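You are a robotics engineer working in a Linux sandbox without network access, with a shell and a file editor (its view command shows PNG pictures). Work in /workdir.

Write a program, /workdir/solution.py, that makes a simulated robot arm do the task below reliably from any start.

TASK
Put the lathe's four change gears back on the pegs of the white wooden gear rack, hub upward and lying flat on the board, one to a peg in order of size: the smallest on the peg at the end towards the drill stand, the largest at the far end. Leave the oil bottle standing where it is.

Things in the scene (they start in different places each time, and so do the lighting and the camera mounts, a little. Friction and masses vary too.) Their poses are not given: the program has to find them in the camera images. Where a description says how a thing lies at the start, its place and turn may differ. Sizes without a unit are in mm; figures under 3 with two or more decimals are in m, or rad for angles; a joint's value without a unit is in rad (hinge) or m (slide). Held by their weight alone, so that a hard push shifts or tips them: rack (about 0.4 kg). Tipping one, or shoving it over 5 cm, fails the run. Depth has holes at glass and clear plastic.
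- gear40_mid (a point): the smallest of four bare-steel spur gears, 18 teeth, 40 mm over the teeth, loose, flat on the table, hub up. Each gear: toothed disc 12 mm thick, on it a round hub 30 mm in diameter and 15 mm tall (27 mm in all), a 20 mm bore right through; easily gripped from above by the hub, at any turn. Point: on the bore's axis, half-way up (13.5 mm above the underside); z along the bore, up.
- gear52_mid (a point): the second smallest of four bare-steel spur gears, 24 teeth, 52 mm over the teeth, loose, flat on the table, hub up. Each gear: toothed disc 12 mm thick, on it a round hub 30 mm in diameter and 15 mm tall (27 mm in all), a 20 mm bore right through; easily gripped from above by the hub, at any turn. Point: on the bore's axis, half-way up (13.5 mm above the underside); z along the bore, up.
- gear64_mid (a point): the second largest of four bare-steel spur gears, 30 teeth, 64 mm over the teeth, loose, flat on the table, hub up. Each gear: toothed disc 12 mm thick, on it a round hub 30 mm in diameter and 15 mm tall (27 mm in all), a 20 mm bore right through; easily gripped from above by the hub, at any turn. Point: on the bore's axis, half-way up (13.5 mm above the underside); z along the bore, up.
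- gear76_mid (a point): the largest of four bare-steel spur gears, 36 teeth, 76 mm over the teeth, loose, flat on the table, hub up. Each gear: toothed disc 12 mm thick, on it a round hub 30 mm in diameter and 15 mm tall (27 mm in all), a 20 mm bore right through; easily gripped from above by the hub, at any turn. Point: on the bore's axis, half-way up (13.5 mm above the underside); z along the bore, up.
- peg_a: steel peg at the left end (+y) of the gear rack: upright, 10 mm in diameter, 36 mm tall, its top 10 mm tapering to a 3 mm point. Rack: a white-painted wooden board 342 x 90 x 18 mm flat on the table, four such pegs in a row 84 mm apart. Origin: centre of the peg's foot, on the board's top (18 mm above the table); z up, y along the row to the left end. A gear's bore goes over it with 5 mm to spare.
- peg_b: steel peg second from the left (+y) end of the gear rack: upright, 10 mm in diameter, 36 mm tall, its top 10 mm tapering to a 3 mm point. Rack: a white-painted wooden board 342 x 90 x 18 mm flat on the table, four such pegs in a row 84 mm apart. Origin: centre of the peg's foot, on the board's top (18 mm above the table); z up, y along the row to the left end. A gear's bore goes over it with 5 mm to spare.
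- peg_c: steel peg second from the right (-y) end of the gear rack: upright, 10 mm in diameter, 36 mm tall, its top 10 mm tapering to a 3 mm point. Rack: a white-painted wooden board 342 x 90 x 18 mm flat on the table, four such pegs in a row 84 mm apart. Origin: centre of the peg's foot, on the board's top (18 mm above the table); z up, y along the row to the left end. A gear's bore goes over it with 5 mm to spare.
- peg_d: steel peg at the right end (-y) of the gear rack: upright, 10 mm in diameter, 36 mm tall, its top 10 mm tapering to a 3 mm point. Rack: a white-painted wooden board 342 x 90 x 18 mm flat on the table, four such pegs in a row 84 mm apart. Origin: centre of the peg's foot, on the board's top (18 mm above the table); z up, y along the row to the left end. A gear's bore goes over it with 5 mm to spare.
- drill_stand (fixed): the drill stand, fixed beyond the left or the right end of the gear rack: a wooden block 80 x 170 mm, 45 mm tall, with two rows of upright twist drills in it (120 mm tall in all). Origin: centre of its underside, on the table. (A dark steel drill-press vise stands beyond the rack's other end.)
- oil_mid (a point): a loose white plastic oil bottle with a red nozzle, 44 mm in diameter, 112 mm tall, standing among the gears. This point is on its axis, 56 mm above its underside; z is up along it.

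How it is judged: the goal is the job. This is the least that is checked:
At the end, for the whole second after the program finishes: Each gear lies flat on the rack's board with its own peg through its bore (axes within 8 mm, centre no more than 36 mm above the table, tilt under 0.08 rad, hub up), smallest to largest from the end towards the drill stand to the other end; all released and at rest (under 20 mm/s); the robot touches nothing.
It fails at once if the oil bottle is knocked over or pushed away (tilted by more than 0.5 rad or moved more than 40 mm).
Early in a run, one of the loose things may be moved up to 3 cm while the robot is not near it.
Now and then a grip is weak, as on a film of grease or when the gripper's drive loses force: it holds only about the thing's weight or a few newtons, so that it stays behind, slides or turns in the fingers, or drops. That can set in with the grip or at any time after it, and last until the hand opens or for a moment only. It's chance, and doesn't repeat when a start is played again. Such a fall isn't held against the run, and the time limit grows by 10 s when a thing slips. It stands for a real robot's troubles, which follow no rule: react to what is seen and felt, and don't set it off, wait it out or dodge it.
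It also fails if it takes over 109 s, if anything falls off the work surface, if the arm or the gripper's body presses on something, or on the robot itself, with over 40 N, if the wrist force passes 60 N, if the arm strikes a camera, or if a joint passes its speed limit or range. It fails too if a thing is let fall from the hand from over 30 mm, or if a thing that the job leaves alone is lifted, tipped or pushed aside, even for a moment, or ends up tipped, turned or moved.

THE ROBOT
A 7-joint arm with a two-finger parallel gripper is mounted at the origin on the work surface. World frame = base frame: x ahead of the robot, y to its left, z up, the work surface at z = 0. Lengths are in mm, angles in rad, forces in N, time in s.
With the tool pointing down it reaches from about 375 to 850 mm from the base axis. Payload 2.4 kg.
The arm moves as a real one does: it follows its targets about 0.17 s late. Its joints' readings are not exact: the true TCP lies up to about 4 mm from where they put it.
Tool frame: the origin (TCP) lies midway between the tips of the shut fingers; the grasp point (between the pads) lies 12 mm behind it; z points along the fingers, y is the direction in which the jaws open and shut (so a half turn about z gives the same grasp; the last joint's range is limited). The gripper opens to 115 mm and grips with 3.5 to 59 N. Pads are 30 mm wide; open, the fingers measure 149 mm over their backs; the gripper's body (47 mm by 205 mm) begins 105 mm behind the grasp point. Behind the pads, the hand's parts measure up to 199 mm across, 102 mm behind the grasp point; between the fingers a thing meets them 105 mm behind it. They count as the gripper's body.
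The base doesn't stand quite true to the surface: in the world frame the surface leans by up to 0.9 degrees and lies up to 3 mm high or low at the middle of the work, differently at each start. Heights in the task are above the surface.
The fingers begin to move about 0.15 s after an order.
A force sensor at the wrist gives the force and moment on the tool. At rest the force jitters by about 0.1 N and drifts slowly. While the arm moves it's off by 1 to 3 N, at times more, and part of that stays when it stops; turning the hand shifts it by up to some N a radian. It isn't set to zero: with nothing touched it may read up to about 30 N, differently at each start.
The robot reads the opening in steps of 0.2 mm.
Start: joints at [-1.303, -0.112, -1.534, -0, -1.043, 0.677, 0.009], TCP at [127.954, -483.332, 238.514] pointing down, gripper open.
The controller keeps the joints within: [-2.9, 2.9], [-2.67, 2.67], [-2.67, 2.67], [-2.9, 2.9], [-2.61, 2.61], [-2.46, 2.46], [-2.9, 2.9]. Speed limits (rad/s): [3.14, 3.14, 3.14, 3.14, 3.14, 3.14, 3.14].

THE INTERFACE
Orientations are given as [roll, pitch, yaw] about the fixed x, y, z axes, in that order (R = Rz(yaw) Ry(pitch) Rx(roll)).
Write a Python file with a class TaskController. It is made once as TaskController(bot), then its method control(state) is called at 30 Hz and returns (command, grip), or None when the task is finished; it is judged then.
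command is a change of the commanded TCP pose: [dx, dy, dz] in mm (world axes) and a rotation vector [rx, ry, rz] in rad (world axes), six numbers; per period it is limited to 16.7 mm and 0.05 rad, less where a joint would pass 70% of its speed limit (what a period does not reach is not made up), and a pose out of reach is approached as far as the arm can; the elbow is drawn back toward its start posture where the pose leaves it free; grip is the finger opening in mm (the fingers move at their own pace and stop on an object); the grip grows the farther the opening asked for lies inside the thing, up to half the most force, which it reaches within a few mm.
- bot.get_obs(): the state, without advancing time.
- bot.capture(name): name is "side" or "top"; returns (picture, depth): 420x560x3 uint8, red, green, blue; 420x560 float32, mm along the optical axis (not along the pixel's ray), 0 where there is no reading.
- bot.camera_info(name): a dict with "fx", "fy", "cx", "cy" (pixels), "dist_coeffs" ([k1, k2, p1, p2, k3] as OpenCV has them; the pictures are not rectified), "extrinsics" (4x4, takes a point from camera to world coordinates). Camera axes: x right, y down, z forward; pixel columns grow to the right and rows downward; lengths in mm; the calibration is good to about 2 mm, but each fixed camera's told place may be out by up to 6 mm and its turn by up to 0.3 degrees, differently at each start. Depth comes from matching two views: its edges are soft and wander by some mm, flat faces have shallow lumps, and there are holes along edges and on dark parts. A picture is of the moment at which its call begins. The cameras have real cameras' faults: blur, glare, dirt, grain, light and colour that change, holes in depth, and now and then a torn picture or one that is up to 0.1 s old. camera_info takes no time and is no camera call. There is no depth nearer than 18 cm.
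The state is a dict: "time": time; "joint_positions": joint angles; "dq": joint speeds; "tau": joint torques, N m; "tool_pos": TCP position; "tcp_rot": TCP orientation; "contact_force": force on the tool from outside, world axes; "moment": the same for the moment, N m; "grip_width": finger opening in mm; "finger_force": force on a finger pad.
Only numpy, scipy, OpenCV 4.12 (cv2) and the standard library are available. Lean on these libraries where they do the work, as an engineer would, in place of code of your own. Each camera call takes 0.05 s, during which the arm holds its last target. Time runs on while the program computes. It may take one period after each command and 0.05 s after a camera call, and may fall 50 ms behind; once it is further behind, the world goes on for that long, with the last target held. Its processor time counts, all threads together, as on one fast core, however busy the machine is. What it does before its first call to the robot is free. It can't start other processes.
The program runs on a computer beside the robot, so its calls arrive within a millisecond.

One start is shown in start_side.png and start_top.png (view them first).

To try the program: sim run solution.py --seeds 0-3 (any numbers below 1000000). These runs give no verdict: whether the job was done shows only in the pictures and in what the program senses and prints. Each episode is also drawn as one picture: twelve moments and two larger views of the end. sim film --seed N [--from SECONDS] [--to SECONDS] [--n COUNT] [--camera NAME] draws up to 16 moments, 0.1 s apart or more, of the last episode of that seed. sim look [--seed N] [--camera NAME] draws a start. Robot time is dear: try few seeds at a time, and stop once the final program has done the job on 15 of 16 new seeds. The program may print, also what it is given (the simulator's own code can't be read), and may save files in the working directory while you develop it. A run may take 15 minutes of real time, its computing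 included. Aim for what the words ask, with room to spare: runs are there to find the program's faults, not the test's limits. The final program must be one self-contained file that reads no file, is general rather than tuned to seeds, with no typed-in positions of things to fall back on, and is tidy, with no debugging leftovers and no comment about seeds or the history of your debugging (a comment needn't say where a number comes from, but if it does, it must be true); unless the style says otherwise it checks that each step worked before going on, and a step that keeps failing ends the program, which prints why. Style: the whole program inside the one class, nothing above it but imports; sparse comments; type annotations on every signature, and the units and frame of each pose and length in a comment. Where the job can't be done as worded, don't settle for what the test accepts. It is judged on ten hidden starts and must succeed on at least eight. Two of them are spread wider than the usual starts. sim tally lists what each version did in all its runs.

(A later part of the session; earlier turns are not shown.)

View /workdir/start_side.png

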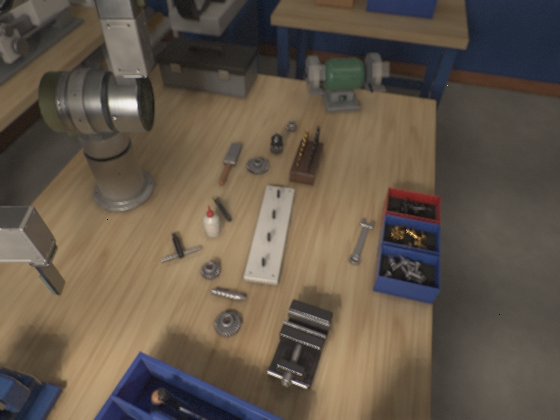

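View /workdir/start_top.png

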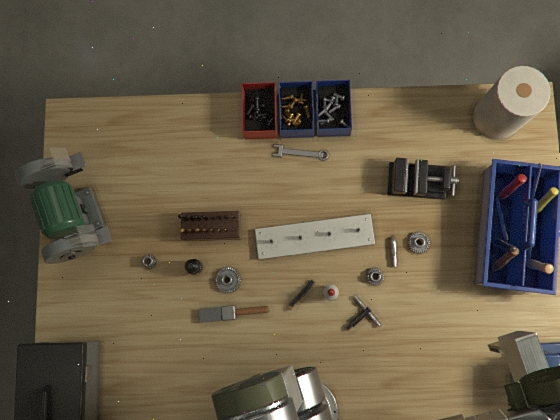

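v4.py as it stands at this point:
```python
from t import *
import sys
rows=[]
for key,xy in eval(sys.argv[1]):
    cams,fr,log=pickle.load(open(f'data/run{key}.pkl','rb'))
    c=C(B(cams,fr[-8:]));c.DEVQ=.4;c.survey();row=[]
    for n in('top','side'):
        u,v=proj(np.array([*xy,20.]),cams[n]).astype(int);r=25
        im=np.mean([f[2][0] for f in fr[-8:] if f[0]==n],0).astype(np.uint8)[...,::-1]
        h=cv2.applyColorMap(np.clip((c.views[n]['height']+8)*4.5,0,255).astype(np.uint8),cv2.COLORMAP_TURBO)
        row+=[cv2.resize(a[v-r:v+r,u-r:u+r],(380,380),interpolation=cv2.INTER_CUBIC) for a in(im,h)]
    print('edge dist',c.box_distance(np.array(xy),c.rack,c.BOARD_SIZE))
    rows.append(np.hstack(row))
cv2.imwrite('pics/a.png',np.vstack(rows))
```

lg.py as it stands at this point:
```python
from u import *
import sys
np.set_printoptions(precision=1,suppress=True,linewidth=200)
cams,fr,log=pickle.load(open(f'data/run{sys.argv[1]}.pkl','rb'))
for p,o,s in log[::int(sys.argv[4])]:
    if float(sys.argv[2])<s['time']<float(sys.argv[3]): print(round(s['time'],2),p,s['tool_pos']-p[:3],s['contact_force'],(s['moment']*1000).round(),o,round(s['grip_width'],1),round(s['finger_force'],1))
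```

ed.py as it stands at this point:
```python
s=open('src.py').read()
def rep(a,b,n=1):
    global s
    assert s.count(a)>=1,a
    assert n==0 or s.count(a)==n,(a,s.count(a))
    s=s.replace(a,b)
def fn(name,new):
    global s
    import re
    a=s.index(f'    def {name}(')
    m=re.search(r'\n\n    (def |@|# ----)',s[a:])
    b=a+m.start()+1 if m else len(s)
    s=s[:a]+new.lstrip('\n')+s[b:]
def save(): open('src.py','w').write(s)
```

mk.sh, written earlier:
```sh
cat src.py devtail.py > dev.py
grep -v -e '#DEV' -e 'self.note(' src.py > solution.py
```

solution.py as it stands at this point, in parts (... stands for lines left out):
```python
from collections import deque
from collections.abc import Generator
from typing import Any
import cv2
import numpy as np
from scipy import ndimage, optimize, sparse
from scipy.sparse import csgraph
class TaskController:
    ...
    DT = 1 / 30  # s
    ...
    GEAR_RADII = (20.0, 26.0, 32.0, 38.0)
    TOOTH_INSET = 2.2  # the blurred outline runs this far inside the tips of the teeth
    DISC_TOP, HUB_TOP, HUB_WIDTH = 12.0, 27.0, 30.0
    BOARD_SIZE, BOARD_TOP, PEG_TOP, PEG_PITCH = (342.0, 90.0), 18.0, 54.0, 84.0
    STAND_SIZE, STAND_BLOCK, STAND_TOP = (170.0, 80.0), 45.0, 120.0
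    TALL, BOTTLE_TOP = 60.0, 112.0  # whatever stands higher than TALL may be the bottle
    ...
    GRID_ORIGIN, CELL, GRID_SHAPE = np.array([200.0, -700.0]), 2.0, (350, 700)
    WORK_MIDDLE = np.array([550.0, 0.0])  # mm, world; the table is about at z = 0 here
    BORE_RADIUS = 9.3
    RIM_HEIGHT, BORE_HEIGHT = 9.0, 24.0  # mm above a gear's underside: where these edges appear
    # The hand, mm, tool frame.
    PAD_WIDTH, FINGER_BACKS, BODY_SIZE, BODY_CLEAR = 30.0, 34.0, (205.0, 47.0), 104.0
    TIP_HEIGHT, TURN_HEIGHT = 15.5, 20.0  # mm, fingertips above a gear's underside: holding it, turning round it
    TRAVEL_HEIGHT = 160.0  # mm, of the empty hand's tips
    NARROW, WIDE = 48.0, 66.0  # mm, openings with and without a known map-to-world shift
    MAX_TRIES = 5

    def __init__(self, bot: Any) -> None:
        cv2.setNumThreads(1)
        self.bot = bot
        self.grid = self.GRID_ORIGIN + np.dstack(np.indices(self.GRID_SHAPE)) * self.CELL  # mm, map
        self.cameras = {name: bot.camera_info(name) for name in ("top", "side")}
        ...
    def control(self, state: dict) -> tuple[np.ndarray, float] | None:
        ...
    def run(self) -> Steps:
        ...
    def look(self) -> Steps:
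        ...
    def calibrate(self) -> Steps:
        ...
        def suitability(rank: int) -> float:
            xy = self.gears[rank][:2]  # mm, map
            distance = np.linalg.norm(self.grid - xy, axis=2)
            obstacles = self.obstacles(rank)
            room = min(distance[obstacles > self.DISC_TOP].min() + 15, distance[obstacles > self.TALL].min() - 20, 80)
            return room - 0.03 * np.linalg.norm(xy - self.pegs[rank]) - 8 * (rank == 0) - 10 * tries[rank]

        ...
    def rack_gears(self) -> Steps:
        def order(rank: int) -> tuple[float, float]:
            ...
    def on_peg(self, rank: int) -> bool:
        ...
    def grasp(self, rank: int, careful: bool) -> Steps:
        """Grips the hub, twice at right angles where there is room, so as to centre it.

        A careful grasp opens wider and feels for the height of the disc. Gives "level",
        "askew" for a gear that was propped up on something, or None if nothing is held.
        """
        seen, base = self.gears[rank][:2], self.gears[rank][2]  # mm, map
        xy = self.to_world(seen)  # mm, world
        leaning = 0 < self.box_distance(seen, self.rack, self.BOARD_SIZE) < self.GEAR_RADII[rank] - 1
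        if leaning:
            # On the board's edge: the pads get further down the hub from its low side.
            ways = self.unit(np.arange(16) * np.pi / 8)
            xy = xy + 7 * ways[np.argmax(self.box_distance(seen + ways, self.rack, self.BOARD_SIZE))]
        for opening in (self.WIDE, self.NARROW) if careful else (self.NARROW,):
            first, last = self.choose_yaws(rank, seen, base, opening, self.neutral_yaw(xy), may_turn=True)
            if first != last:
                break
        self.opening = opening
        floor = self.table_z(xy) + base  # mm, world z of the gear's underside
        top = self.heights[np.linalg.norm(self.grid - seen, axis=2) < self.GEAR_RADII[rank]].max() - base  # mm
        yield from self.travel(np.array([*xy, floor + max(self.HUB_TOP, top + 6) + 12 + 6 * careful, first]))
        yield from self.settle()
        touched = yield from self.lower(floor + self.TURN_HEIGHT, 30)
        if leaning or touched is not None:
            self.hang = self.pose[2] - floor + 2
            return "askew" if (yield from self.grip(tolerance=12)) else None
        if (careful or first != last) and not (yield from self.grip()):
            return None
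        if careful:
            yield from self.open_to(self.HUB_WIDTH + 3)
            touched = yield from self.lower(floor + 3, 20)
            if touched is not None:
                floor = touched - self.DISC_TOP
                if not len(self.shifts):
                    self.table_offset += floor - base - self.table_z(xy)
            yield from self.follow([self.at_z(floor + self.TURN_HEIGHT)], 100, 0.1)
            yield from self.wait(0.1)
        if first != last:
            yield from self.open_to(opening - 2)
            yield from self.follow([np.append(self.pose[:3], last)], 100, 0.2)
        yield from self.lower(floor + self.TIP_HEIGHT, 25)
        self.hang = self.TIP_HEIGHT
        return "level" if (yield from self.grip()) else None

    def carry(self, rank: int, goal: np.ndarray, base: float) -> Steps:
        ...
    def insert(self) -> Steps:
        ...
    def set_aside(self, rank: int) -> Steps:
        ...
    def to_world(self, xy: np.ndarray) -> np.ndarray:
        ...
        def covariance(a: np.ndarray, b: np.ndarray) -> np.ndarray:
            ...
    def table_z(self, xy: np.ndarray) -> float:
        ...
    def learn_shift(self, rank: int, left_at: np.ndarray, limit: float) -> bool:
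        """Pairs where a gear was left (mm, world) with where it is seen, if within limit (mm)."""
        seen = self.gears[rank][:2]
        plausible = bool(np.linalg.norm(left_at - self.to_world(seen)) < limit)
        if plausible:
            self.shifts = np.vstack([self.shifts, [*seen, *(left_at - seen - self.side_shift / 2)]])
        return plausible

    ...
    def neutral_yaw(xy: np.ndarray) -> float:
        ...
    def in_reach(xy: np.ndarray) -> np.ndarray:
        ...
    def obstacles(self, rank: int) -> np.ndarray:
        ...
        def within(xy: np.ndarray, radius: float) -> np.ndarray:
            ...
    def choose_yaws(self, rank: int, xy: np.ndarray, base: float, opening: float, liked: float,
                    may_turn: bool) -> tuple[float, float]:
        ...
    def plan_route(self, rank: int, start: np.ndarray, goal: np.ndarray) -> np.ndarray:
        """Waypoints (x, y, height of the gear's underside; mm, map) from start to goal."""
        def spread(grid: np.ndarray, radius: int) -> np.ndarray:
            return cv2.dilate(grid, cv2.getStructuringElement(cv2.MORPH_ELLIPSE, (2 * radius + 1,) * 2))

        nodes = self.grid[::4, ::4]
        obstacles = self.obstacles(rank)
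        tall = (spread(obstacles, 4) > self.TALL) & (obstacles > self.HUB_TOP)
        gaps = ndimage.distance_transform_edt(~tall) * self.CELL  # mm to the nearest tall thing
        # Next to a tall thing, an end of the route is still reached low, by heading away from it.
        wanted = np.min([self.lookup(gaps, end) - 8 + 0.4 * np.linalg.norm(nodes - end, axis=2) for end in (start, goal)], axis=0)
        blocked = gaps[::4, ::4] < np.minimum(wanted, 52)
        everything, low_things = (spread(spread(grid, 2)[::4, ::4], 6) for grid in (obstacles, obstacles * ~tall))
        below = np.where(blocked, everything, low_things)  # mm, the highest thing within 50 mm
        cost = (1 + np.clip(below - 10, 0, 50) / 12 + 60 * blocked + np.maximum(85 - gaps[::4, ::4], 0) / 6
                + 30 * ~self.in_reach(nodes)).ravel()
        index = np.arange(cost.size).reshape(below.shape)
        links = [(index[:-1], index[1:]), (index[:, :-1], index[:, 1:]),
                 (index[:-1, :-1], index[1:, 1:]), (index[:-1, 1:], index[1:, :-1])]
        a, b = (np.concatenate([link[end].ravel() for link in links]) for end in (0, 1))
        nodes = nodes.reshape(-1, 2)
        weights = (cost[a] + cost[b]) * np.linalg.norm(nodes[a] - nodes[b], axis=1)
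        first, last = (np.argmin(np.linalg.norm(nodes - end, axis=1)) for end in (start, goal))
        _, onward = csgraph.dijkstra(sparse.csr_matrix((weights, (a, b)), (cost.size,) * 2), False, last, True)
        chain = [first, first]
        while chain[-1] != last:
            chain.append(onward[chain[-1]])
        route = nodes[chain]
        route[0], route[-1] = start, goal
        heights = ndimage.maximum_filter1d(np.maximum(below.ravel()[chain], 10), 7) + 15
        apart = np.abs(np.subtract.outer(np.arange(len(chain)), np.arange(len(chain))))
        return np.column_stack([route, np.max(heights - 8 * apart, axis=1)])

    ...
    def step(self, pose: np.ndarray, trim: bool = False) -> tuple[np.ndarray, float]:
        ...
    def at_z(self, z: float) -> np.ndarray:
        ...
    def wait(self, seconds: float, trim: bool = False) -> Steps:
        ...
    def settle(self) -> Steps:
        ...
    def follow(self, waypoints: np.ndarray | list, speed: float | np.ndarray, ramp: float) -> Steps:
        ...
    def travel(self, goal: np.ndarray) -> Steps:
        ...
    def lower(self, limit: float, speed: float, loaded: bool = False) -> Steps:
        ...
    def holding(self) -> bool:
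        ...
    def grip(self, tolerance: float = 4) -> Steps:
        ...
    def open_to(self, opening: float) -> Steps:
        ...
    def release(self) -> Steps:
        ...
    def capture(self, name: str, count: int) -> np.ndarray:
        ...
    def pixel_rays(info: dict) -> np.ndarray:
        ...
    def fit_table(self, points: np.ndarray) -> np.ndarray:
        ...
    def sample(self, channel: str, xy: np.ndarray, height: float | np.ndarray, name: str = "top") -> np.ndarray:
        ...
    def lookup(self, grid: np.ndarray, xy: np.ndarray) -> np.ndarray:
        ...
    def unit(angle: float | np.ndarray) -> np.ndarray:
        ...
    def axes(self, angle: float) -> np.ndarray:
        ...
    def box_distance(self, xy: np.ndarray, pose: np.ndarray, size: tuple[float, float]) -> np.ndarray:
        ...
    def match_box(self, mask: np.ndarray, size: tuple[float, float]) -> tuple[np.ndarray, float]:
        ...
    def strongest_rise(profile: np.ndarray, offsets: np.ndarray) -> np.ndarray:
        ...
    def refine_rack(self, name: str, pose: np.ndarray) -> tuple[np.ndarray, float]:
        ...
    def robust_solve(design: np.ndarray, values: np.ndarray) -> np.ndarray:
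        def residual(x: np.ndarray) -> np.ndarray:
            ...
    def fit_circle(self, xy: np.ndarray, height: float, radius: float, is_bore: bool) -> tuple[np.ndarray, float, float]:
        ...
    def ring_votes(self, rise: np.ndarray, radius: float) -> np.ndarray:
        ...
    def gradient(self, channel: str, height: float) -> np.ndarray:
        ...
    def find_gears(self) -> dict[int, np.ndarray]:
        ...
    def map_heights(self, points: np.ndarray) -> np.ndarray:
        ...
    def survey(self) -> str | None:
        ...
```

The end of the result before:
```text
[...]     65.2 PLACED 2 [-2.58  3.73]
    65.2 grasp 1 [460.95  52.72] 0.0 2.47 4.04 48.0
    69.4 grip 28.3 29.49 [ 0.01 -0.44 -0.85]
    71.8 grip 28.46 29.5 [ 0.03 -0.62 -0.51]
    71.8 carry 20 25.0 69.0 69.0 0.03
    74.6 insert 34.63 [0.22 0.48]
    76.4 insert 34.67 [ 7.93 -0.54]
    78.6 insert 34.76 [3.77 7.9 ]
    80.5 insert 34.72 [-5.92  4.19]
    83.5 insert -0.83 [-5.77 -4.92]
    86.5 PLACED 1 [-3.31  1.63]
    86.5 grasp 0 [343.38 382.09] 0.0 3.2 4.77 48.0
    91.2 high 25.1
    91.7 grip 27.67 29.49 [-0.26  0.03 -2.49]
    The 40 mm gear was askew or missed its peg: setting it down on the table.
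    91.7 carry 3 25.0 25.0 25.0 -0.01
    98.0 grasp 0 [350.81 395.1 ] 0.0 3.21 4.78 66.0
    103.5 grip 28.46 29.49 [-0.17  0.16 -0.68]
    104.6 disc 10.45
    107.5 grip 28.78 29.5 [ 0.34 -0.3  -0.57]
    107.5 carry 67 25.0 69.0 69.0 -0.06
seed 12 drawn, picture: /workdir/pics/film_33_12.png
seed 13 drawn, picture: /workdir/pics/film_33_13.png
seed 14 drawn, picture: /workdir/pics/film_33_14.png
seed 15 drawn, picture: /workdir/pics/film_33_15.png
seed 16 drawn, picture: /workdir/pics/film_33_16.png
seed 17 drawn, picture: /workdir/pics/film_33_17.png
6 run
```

```bash
cd /workdir; sed -i 's|\*(left_at - seen - self.side_shift / 2)|*(left_at - seen)|' src.py; sh mk.sh; python3 v4.py "[(312765,(659,63)),(312765,(560,65)),(323938,(491,380))]"; grep -A60 'seed 15: ran' o.txt | grep found;grep -A130 'seed 17: s' o.txt | grep -e found -e shift; sim film --seed 13 --from 25.3 --to 26.8 --n 6;  sim film --seed 16 --from 47.8 --to 48.9 --n 12
```

View /workdir/pics/a.png

```text
   rack [582.74 133.82   1.42] 1.0
   stand [ 680.   -262.      1.64] 0.81
   side [-0.95 -3.69  0.  ] 0.96
     cand [428.56 430.47] 0.0 r 30.64 9.48 round 1.0 0.98 v 0.81 0.79 h 18.47 [ 0.31 -0.12] q 0.79
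     cand [462.02 103.65] 0.0 r 17.21 9.69 round 0.98 0.98 v 0.81 0.77 h 15.81 [-1.54 -0.62] q 0.77
     cand [602.01 255.68] 18.0 r 36.1 6.96 round 0.75 0.96 v 0.41 0.8 h 18.43 [3.13 0.56] q 0.52
   found 0:[462.  103.7   0. ] 2:[428.6 430.5   0. ] 3:[602.  255.7  18. ]
edge dist 40.78377744685153
   rack [582.74 133.82   1.42] 1.0
   stand [ 680.   -262.      1.64] 0.81
   side [-0.95 -3.69  0.  ] 0.96
     cand [428.56 430.47] 0.0 r 30.64 9.48 round 1.0 0.98 v 0.81 0.79 h 18.47 [ 0.31 -0.12] q 0.79
     cand [462.02 103.65] 0.0 r 17.21 9.69 round 0.98 0.98 v 0.81 0.77 h 15.81 [-1.54 -0.62] q 0.77
     cand [602.01 255.68] 18.0 r 36.1 6.96 round 0.75 0.96 v 0.41 0.8 h 18.43 [3.13 0.56] q 0.52
   found 0:[462.  103.7   0. ] 2:[428.6 430.5   0. ] 3:[602.  255.7  18. ]
edge dist -32.55309029230433
   rack [556.12 130.3    1.53] 1.0
   stand [ 626.  -256.     1.7] 0.8
   side [ 2.75 -2.31  0.01] 0.93
     cand [487.34 375.67] 0.0 r 36.66 9.28 round 0.94 0.94 v 0.78 0.82 h 27.09 [-1.68 -2.91] q 0.75
     cand [ 513.61 -498.28] 0.0 r 17.59 9.51 round 0.81 1.0 v 0.74 0.78 h 14.71 [0.16 0.94] q 0.69
     cand [554.55 175.02] 18.0 r 32.76 8.49 round 0.94 0.92 v 0.64 0.78 h 17.33 [-0.53 -0.94] q 0.66
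     cand [553.11  89.83] 18.0 r 26.34 8.22 round 0.88 0.96 v 0.62 0.78 h 11.99 [-1.3  -0.79] q 0.64
   found 0:[ 513.6 -498.3    0. ] 1:[553.1  89.8  18. ] 2:[554.6 175.   18. ] 3:[487.3 375.7   0. ]
edge dist 81.64258353873274
    0.2 found 0:[433.7 159.9   0. ] 1:[ 543.4 -349.1    0. ] 2:[426.9 443.5   0. ] 3:[488.9 -98.8   0. ]
    10.8 found 0:[433.7 159.9   0. ] 1:[ 543.4 -349.1    0. ] 2:[428.6 430.5   0. ] 3:[488.9 -98.8   0. ]
    22.1 found 0:[433.7 159.9   0. ] 1:[ 541.4 -347.6    0. ] 2:[428.6 430.5   0. ] 3:[488.9 -98.8   0. ]
    34.8 found 0:[433.7 159.9   0. ] 1:[654.5  64.6   0. ] 2:[428.5 430.5   0. ] 3:[488.9 -98.8   0. ]
    50.5 found 0:[433.7 159.9   0. ] 1:[655.4  63.2   0. ] 2:[428.6 430.4   0. ] 3:[602.2 255.9  18. ]
    62.7 found 0:[462.1 103.6   0. ] 1:[655.3  63.6   0. ] 2:[428.6 430.5   0. ] 3:[602.5 256.8  18. ]
    71.3 found 0:[462.  103.4   0. ] 2:[428.6 430.5   0. ] 3:[601.8 255.6  18. ]
    72.0 found 0:[462.  103.7   0. ] 2:[428.5 430.5   0. ] 3:[602.1 256.   18. ]
    0.1 found 0:[336.6 378.6   0. ] 1:[438.5  33.8   0. ] 2:[ 436.  -273.9    0. ] 3:[ 400.9 -434.4    0. ]
    11.3 found 0:[336.6 378.5   0. ] 1:[453.6  49.6   0. ] 2:[ 429.2 -275.8    0. ] 3:[ 401.  -434.4    0. ]
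    11.3 shift [ 429.21 -275.76] [ 8.88 -5.05] err [6.96 1.68]
    23.1 found 0:[336.7 378.6   0. ] 1:[453.9  49.7   0. ] 2:[512.7  67.4   0. ] 3:[ 401.  -434.3    0. ]
    38.3 found 0:[336.8 378.9   0. ] 1:[453.9  49.6   0. ] 2:[512.2  68.7   0. ] 3:[563.  172.4  18. ]
    38.3 shift [563.01 172.43] [ 8.62 -3.51] err [ 2.   -4.61]
    49.2 found 0:[336.6 378.4   0. ] 1:[453.6  49.7   0. ] 2:[446.  152.5   0. ] 3:[562.7 172.5  18. ]
    65.2 found 0:[336.7 378.6   0. ] 1:[453.7  49.8   0. ] 2:[576.5  93.   18. ] 3:[559.9 177.5  18. ]
    65.2 shift [576.52  92.97] [10.01 -3.34] err [ 3.26 -6.24]
    86.5 found 0:[336.6 378.7   0. ] 1:[586.3   9.7  18. ] 2:[573.9  95.2  18. ] 3:[559.9 178.   18. ]
    86.5 shift [586.35   9.71] [ 9.04 -5.17] err [ 1.62 -8.11]
    98.0 found 0:[344.1 391.7   0. ] 1:[586.2   9.8  18. ] 2:[573.9  95.   18. ] 3:[559.9 178.   18. ]
picture: /workdir/pics/part_0_13.png
picture: /workdir/pics/part_1_16.png
```

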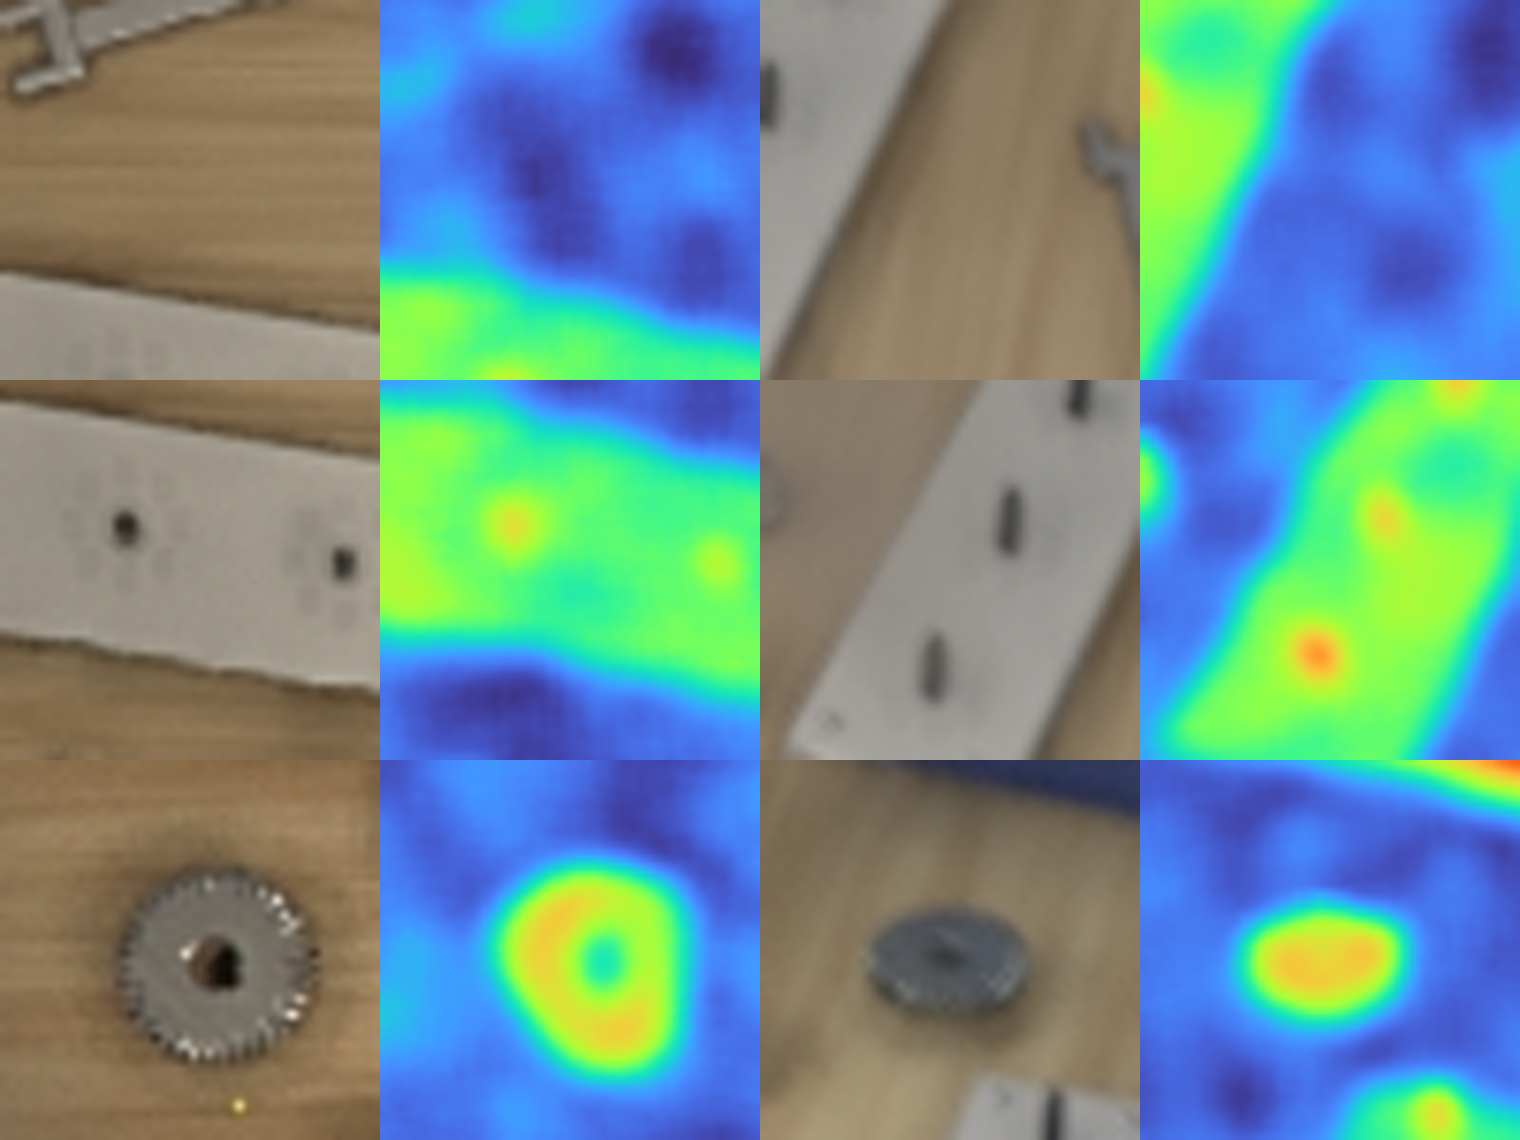

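View /workdir/pics/part_1_16.png

View /workdir/pics/film_33_15.png

```bash
cd /workdir; python3 lg.py 323938 47.8 48.6 1; python3 lg.py 312765 6.2 7.2 3; python3 lg.py 312765 67 68.8 3
python3 - <<'E'
import glob,pickle,numpy as np
for f in sorted(glob.glob('data/run*')):
    _,_,log=pickle.load(open(f,'rb'))
    w=np.array([s['grip_width'] for p,o,s in log]);F=np.array([s['finger_force'] for p,o,s in log]);o=np.array([o for p,o,s in log])
    ev=[(round(log[k][2]['time'],1),round(F[k],1)) for k in range(8,len(log)) if (o[k-8:k]==14).all() and 25<w[k]<31 and F[k]<22 and abs(w[k-2]-w[k])<.6]
    print(f,ev[:6])
E
```

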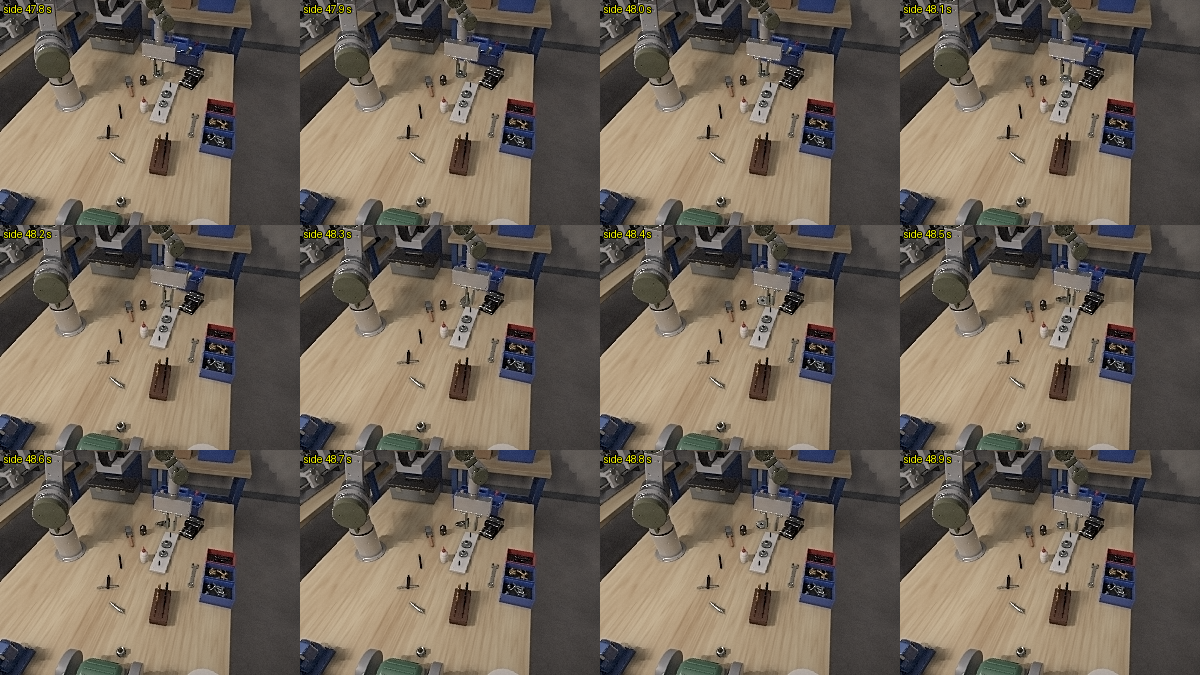

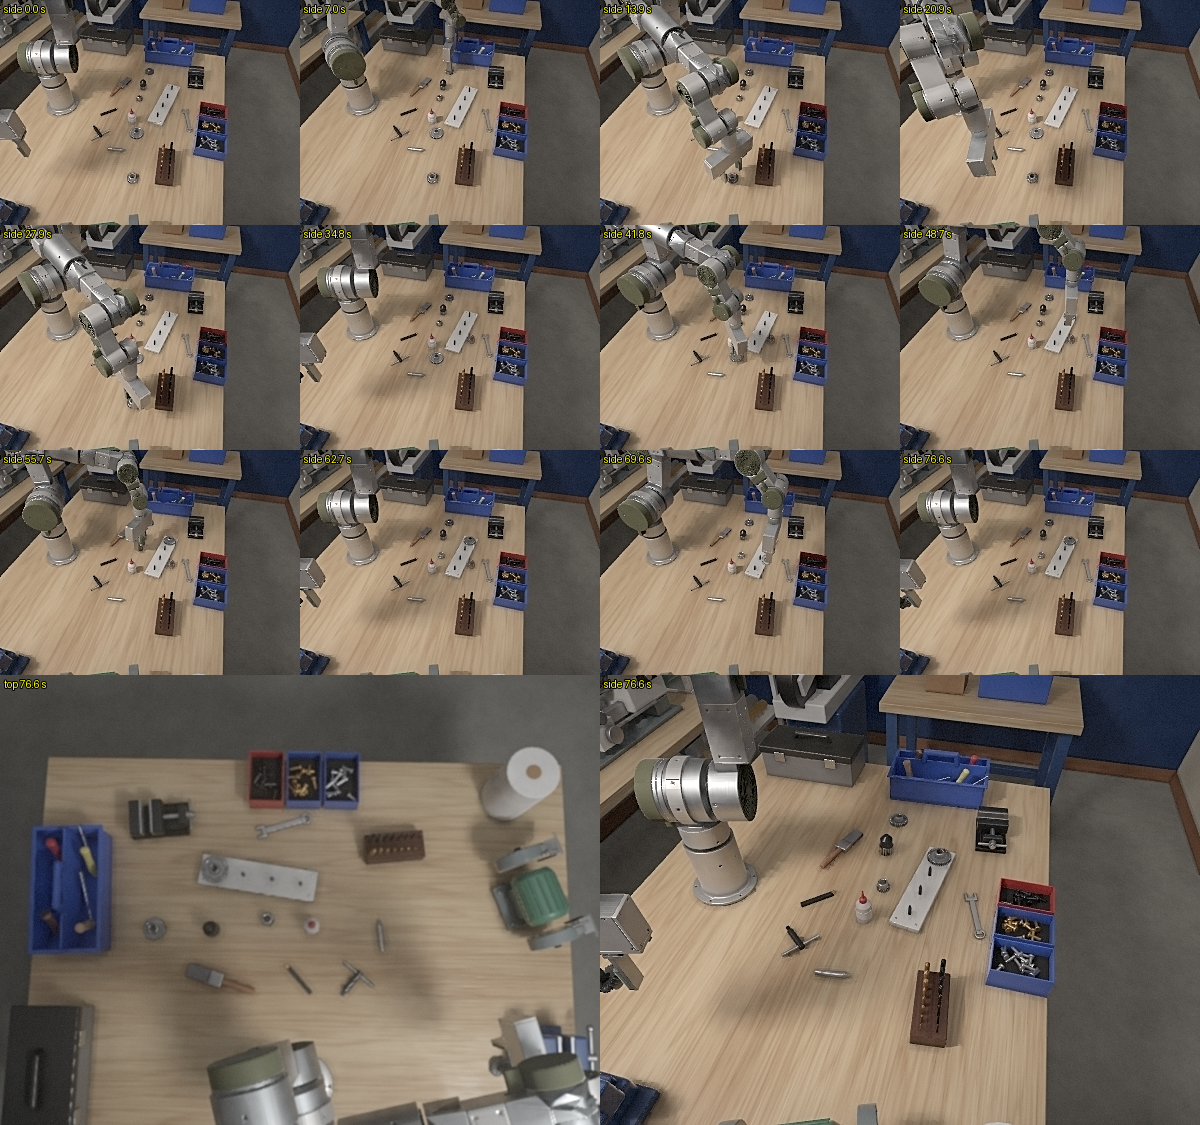

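```text
47.82 [504.4 321.   75.6   4.6] [-34.3  20.9 -25.3] [3.8 0.3 0.7] [135. -60. -86.] 14.0 28.9 29.5
47.85 [509.8 315.6  78.5   4.6] [-33.7  22.9 -24.4] [ 4.3  0.8 -0. ] [117. -45. -83.] 14.0 28.9 29.5
47.88 [515.5 310.   80.8   4.6] [-33.   25.3 -22.2] [4.5 0.6 1.8] [140. -51. -84.] 14.0 28.9 29.5
47.92 [521.2 304.2  82.4   4.6] [-32.2  27.9 -19.3] [5.2 1.4 2.1] [210. -92. -93.] 14.0 28.9 29.5
47.95 [527.1 298.3  83.5   4.6] [-31.6  30.4 -15.8] [4.6 2.3 1.3] [ 259. -121.  -91.] 14.0 28.9 29.5
47.98 [533.2 292.3  83.9   4.6] [-31.3  32.4 -12. ] [5.  1.7 2.7] [ 275. -120.  -91.] 14.0 28.9 29.5
48.02 [539.5 286.4  83.9   4.6] [-31.5  33.7  -8.5] [5.4 0.8 1.9] [ 241. -124. -101.] 14.0 29.6 7.8
48.05 [545.5 281.1  84.    4.6] [-31.7  33.7  -5.5] [4.4 0.6 3.3] [184. -62. -86.] 14.0 30.8 0.0
48.08 [550.7 276.5  84.    4.6] [-31.1  32.8  -3. ] [4.3 0.6 4. ] [177. -86. -91.] 14.0 31.3 0.0
48.12 [555.2 272.7  84.    4.6] [-29.7  30.9  -1.1] [4.7 1.3 4.6] [183. -94. -84.] 14.0 31.6 0.0
48.15 [558.9 269.7  84.1   4.6] [-27.9  27.9   0. ] [4.1 1.3 4.9] [ 163. -113.  -87.] 14.0 31.8 0.0
48.18 [561.8 267.4  84.1   4.6] [-25.6  24.    0.5] [4.4 0.7 4.6] [121. -73. -85.] 14.0 31.5 0.0
48.22 [564.  265.9  84.1   4.6] [-22.4  19.8   0.5] [ 6.6 -0.2  4. ] [  86. -119.  -92.] 14.0 29.3 0.0
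48.25 [565.4 265.2  84.1   4.6] [-18.7  15.4   0.4] [5.  0.3 4.5] [  88. -135.  -95.] 14.0 26.1 0.0
48.28 [565.9 265.   84.1   4.6] [-14.6  11.1   0.2] [ 5.2 -0.4  4. ] [  68. -148.  -88.] 14.0 22.4 0.0
48.32 [565.9 265.   84.1   4.6] [-10.6   7.5   0.1] [ 6.  -0.   3.8] [  66. -156.  -87.] 48.0 18.6 0.0
48.35 [565.9 265.   84.1   4.6] [-7.2  4.6 -0.1] [ 6.3 -1.2  3.6] [  84. -178.  -95.] 48.0 16.4 0.0
48.38 [565.9 265.   84.1   4.6] [-4.6  2.6 -0.3] [ 5.4 -0.8  4.6] [  84. -183.  -89.] 48.0 15.1 0.0
48.42 [565.9 265.   84.1   4.6] [-2.9  1.3 -0.5] [ 4.9 -0.7  4. ] [  99. -171.  -85.] 48.0 14.6 0.0
48.45 [565.9 265.   84.1   4.6] [-2.   0.5 -0.7] [ 4.8 -0.3  4.3] [ 122. -162.  -92.] 48.0 14.3 0.0
48.48 [565.9 265.   84.1   4.6] [-1.5  0.2 -0.8] [ 4.5 -0.3  4.1] [ 132. -114.  -89.] 48.0 14.6 0.0
48.52 [565.9 265.   84.1   4.6] [-1.3  0.2 -0.8] [ 4.6 -0.   4.4] [ 148. -101.  -90.] 48.0 16.9 0.0
48.55 [565.9 265.   84.1   4.6] [-1.1  0.3 -0.7] [4.4 0.3 4.5] [150. -94. -83.] 48.0 20.0 0.0
48.58 [565.9 265.   84.1   4.6] [-0.9  0.4 -0.5] [4.3 0.5 4.6] [158. -88. -87.] 48.0 23.7 0.0
6.24 [426.5 442.8  25.7   3.2] [-0.2  0.2 -0.7] [-2.4 -1.6  3.9] [-7. 35.  1.] 14.0 56.4 0.0
6.34 [426.5 442.8  25.7   3.2] [-0.1  0.4 -0.6] [-2.2 -1.3  3.6] [11. 28.  2.] 14.0 44.5 0.0
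6.44 [426.5 442.8  25.7   3.2] [-0.2 -0.1 -0.7] [-2.  -3.8  4.1] [-329.  -22.   13.] 14.0 32.1 0.4
6.54 [426.5 442.8  25.7   3.2] [0.5 0.7 0.9] [-3.6 -3.9 22.7] [-741.  213.    5.] 14.0 20.0 12.0
6.64 [426.5 442.8  25.7   3.2] [0.7 1.6 1.8] [-4.1 -3.6 23. ] [-530.  382.   13.] 14.0 14.9 11.5
6.74 [426.5 442.8  25.7   3.2] [0.7 1.7 1.8] [-4.8 -2.7 23.2] [-308.  575.    6.] 14.0 14.3 11.9
6.84 [426.5 442.8  25.7   3.2] [0.7 1.7 1.8] [-5.2 -2.1 23.7] [-207.  682.    2.] 48.0 14.3 12.0
6.94 [426.5 442.8  25.7   3.2] [0.7 1.7 1.8] [-5.3 -2.3 23.5] [-210.  663.   11.] 48.0 14.8 9.8
7.04 [426.5 442.8  25.7   3.2] [1.  5.1 1.8] [-4.5  3.8 18.6] [882. 381.  18.] 48.0 23.9 7.1
7.14 [426.5 442.8  25.7   3.2] [2.5 4.4 1.8] [-1.8  2.  17.9] [556. -31.  29.] 48.0 35.8 7.0
67.05 [658.9  63.2  24.2   3.2] [-0.  -0.   4.9] [-2.5 -1.6  3.5] [-1. 29. -7.] 48.0 48.0 0.0
67.15 [658.9  63.2  21.2   3.2] [ 0.1 -0.2  5.1] [-2.  -2.   3.9] [-99.  11.  -2.] 48.0 48.0 0.3
67.25 [658.9  63.2  18.2   3.2] [ 0.4 -0.2  5.3] [-1.9 -2.   4.2] [-131.    0.    6.] 48.0 48.0 0.3
67.35 [658.9  63.2  17.5   3.2] [ 0.  -0.2  2.7] [-2.4 -2.   3.9] [-112.   23.    0.] 48.0 48.0 0.2
67.45 [658.9  63.2  17.5   3.2] [-0.6 -0.3 -0.2] [-2.1 -2.3  4.3] [-184.   44.    6.] 48.0 48.0 0.4
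67.55 [658.9  63.2  17.5   3.2] [-0.4 -0.3 -0.9] [-2.1 -2.   3.7] [-124.   45.   -1.] 14.0 48.0 0.3
67.65 [658.9  63.2  17.5   3.2] [-0.  -0.2 -0.7] [-1.9 -2.1  4.2] [-151.   25.    9.] 14.0 47.5 0.4
67.75 [658.9  63.2  17.5   3.2] [ 0.2  0.  -0.7] [-2.  -0.3  4.6] [216. -25. -16.] 14.0 38.5 0.9
67.85 [658.9  63.2  17.5   3.2] [ 0.9  0.2 -0.2] [-1.  -1.4  5.7] [-73. -32.  -5.] 14.0 26.9 1.0
67.95 [658.9  63.2  17.5   3.2] [ 0.9 -0.3 -0.1] [-1.9 -2.7  7.7] [-382.  -91.   24.] 14.0 19.6 37.9
68.05 [658.9  63.2  17.5   3.2] [ 0.9 -0.2 -0.2] [-2.  -2.2  8.5] [-195.   37.   -3.] 48.0 19.6 38.1
68.15 [658.9  63.2  17.5   3.2] [ 0.9 -0.2 -0.3] [-2.1 -2.   9.2] [-213.   39.    5.] 48.0 19.6 38.3
68.25 [658.9  63.2  17.5   3.2] [ 0.9  0.6 -0.4] [-2.4 -0.1  8.4] [306.  50. -17.] 48.0 25.4 15.6
68.35 [658.9  63.2  17.5   3.2] [ 0.8  0.2 -0.5] [-2.7 -0.2  8.3] [245. 125. -21.] 48.0 37.0 15.6
68.45 [658.9  63.2  17.5   3.2] [ 0.7  0.5 -0.6] [-2.5 -0.1  8.9] [258. 114. -17.] 48.0 46.3 15.6
68.55 [658.9  63.2  18.8   3.2] [ 0.8  0.2 -1.8] [-2.3 -0.6  8.8] [218. 102. -30.] 48.0 47.7 15.6
68.65 [658.9  63.2  21.8   3.2] [ 0.7  0.3 -4.9] [-2.5 -0.5  8.9] [120. 104. -15.] 48.0 48.0 15.7
68.75 [658.9  63.2  26.7   3.2] [ 0.7  0.2 -9.8] [-2.2 -0.1  9. ] [194.  70. -24.] 48.0 48.0 15.6
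data/run295583.pkl []
data/run307427.pkl [(21.7, np.float64(0.5)), (46.4, np.float64(5.4))]
data/run312765.pkl [(31.3, np.float64(8.5)), (59.1, np.float64(8.6))]
data/run313977.pkl []
data/run319866.pkl []
data/run323938.pkl [(21.4, np.float64(0.1))]
data/run330009.pkl [(45.7, np.float64(9.0))]
data/run335430.pkl []
data/run349456.pkl []
data/run357260.pkl [(25.5, np.float64(8.0))]
data/run362112.pkl []
data/run363013.pkl []
```

```bash
cd /workdir; rm data/run*; python3 - <<'E'
from ed import *
rep("touched = yield from self.lower(floor + self.TURN_HEIGHT, 30)","touched = yield from self.lower(floor + (self.TIP_HEIGHT if careful else self.TURN_HEIGHT), 30)")
rep("if leaning or touched is not None:","if leaning or (touched is not None and touched > floor + self.TURN_HEIGHT - 1):")
rep("        if careful:\n","        if careful or touched is not None:\n")
rep("            touched = yield from self.lower(floor + 3, 20)\n","            if touched is None:\n                touched = yield from self.lower(floor + 2, 20)\n")
rep("            return room - 0.03 * np.linalg.norm(xy - self.pegs[rank]) - 8 * (rank == 0) - 10 * tries[rank]",
"""            remoteness = np.linalg.norm(xy - self.pegs[rank]) + 2 * np.linalg.norm(xy - self.WORK_MIDDLE)
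            return room - 0.02 * remoteness - 10 * (rank == 0) - 10 * tries[rank]""")
rep("                + 30 * ~self.in_reach(nodes)).ravel()","                + 30 * ~self.in_reach(nodes) + 30 * (spread(everything, 9) > self.STAND_TOP + 10)).ravel()")
rep("- 8 + 0.4 *","- 6 + 0.6 *")
rep("MAX_TRIES = 5","MAX_TRIES = 6")
save()
E
sh mk.sh
cat > sm.py <<'E'
import re,sys
for b in re.split(r'(?m)^(?=seed \d+:)',open('o.txt').read())[1:]:
    L=b.split('\n');print(L[0][:60],re.search(r'\{.*',L[1])[0],re.findall(r'key (\d+)',b))
    print('   placed',[re.sub(r'\s+',' ',x) for x in re.findall(r'PLACED (.*)',b)],'ins',re.findall(r'insert (\S+)',b),'disc',re.findall(r'disc (\S+)',b),'hmax',re.findall(r'carry \d+ \S+ (\S+)',b),'stand',re.findall(r'stand .*\] (\S+)',b),'single',sum(a==c for a,c in re.findall(r'grasp.*\] \S+ (\S+) (\S+)',b)))
    for l in L[2:]:
        if l.strip() and not re.match(r'\s*(\d+\.\d |printed|key|seed \d+ drawn|\d+ run)',l): print('  ',l)
E
sim run dev.py --seeds 15,17-23 > o.txt;  python3 sm.py
```

```text
seed 15: ran (73.81 s, 1.57 s of it while the program comput {'wrist_N': 19.49, 'joint_speed': 0.45} ['312765']
   placed ['1 [-0.38 -1.07]', '0 [0.78 1.04]', '3 [ 0.42 -2.41]', '2 [1.4 1.35]'] ins ['2.22', '-0.41', '-1.04', '0.41'] disc ['8.64'] hmax ['69.0', '69.0', '69.0', '69.0'] stand ['0.8'] single 0
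       All four gears are on their pegs.
seed 17: ran (73.28 s, 1.57 s of it while the program comput {'wrist_N': 17.27, 'joint_speed': 0.45} ['342420']
   placed ['2 [-2.31 1.2 ]', '1 [-3.35 2.58]', '0 [ 2.07 -2.13]', '3 [ 2.86 -1.52]'] ins ['-0.53', '-2.06', '-0.84', '0.18'] disc ['12.34'] hmax ['69.0', '69.0', '69.0', '69.0'] stand ['0.81'] single 0
       All four gears are on their pegs.
seed 18: ran (70.14 s, 1.74 s of it while the program comput {'wrist_N': 11.05, 'joint_speed': 0.45} ['310902']
   placed ['3 [-1.16 -1.77]', '2 [ 0.2 -1.08]', '1 [ 0.72 -1.34]', '0 [ 0.5 -0.39]'] ins ['-0.78', '-0.82', '0.04', '0.01'] disc ['14.48'] hmax ['69.0', '69.0', '69.0', '69.0'] stand ['0.81'] single 0
       All four gears are on their pegs.
seed 19: ran (71.86 s, 1.66 s of it while the program comput {'wrist_N': 16.55, 'joint_speed': 0.45} ['329972']
   placed ['3 [-0.78 -0.96]', '0 [2.65 1.94]', '2 [ 0.83 -0.44]', '1 [0.67 0.21]'] ins ['-0.98', '-1.33', '2.96', '-0.87'] disc ['12.25'] hmax ['69.0', '69.0', '69.0', '69.0'] stand ['0.8'] single 0
       All four gears are on their pegs.
seed 20: ran (73.69 s, 1.59 s of it while the program comput {'wrist_N': 12.48, 'joint_speed': 0.61} ['328094']
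   placed ['2 [-0.14 -1.26]', '3 [2.27 0.27]', '0 [3.6 1.56]', '1 [1.19 0.1 ]'] ins ['0.58', '-0.76', '-1.92', '1.48'] disc ['11.49'] hmax ['69.0', '69.0', '69.0', '69.0'] stand ['0.82'] single 0
       All four gears are on their pegs.
seed 21: ran (75.77 s, 1.53 s of it while the program comput {'wrist_N': 12.92, 'joint_speed': 0.45} ['361773']
   placed ['3 [4. 1.48]', '0 [0.99 0.62]', '2 [2.35 0.19]', '1 [-0.24 -0.15]'] ins ['-1.43', '1.69', '-1.64', '-1.92'] disc ['12.32'] hmax ['69.0', '69.0', '69.0', '69.0'] stand ['0.78'] single 0
       All four gears are on their pegs.
seed 22: ran (71.83 s, 1.62 s of it while the program comput {'wrist_N': 15.71, 'joint_speed': 0.45} ['323210']
   placed ['3 [ 1.17 -0.1 ]', '0 [1.94 0.18]', '2 [-0.29 0.12]', '1 [ 1.21 -0.47]'] ins ['-0.24', '-0.88', '0.03', '-1.27'] disc ['9.7'] hmax ['69.0', '69.0', '69.0', '69.0'] stand ['0.79'] single 0
       All four gears are on their pegs.
seed 23: ran (76.32 s, 1.65 s of it while the program comput {'wrist_N': 23.17, 'joint_speed': 0.45} ['324065']
   placed ['3 [2.66 0.3 ]', '0 [-0.43 -0.45]', '1 [0.37 0.46]', '2 [0.85 0.47]'] ins ['4.17', '-2.21', '-0.72', '-0.74'] disc ['13.84'] hmax ['69.0', '69.0', '69.0', '69.0'] stand ['0.79'] single 0
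       All four gears are on their pegs.
```

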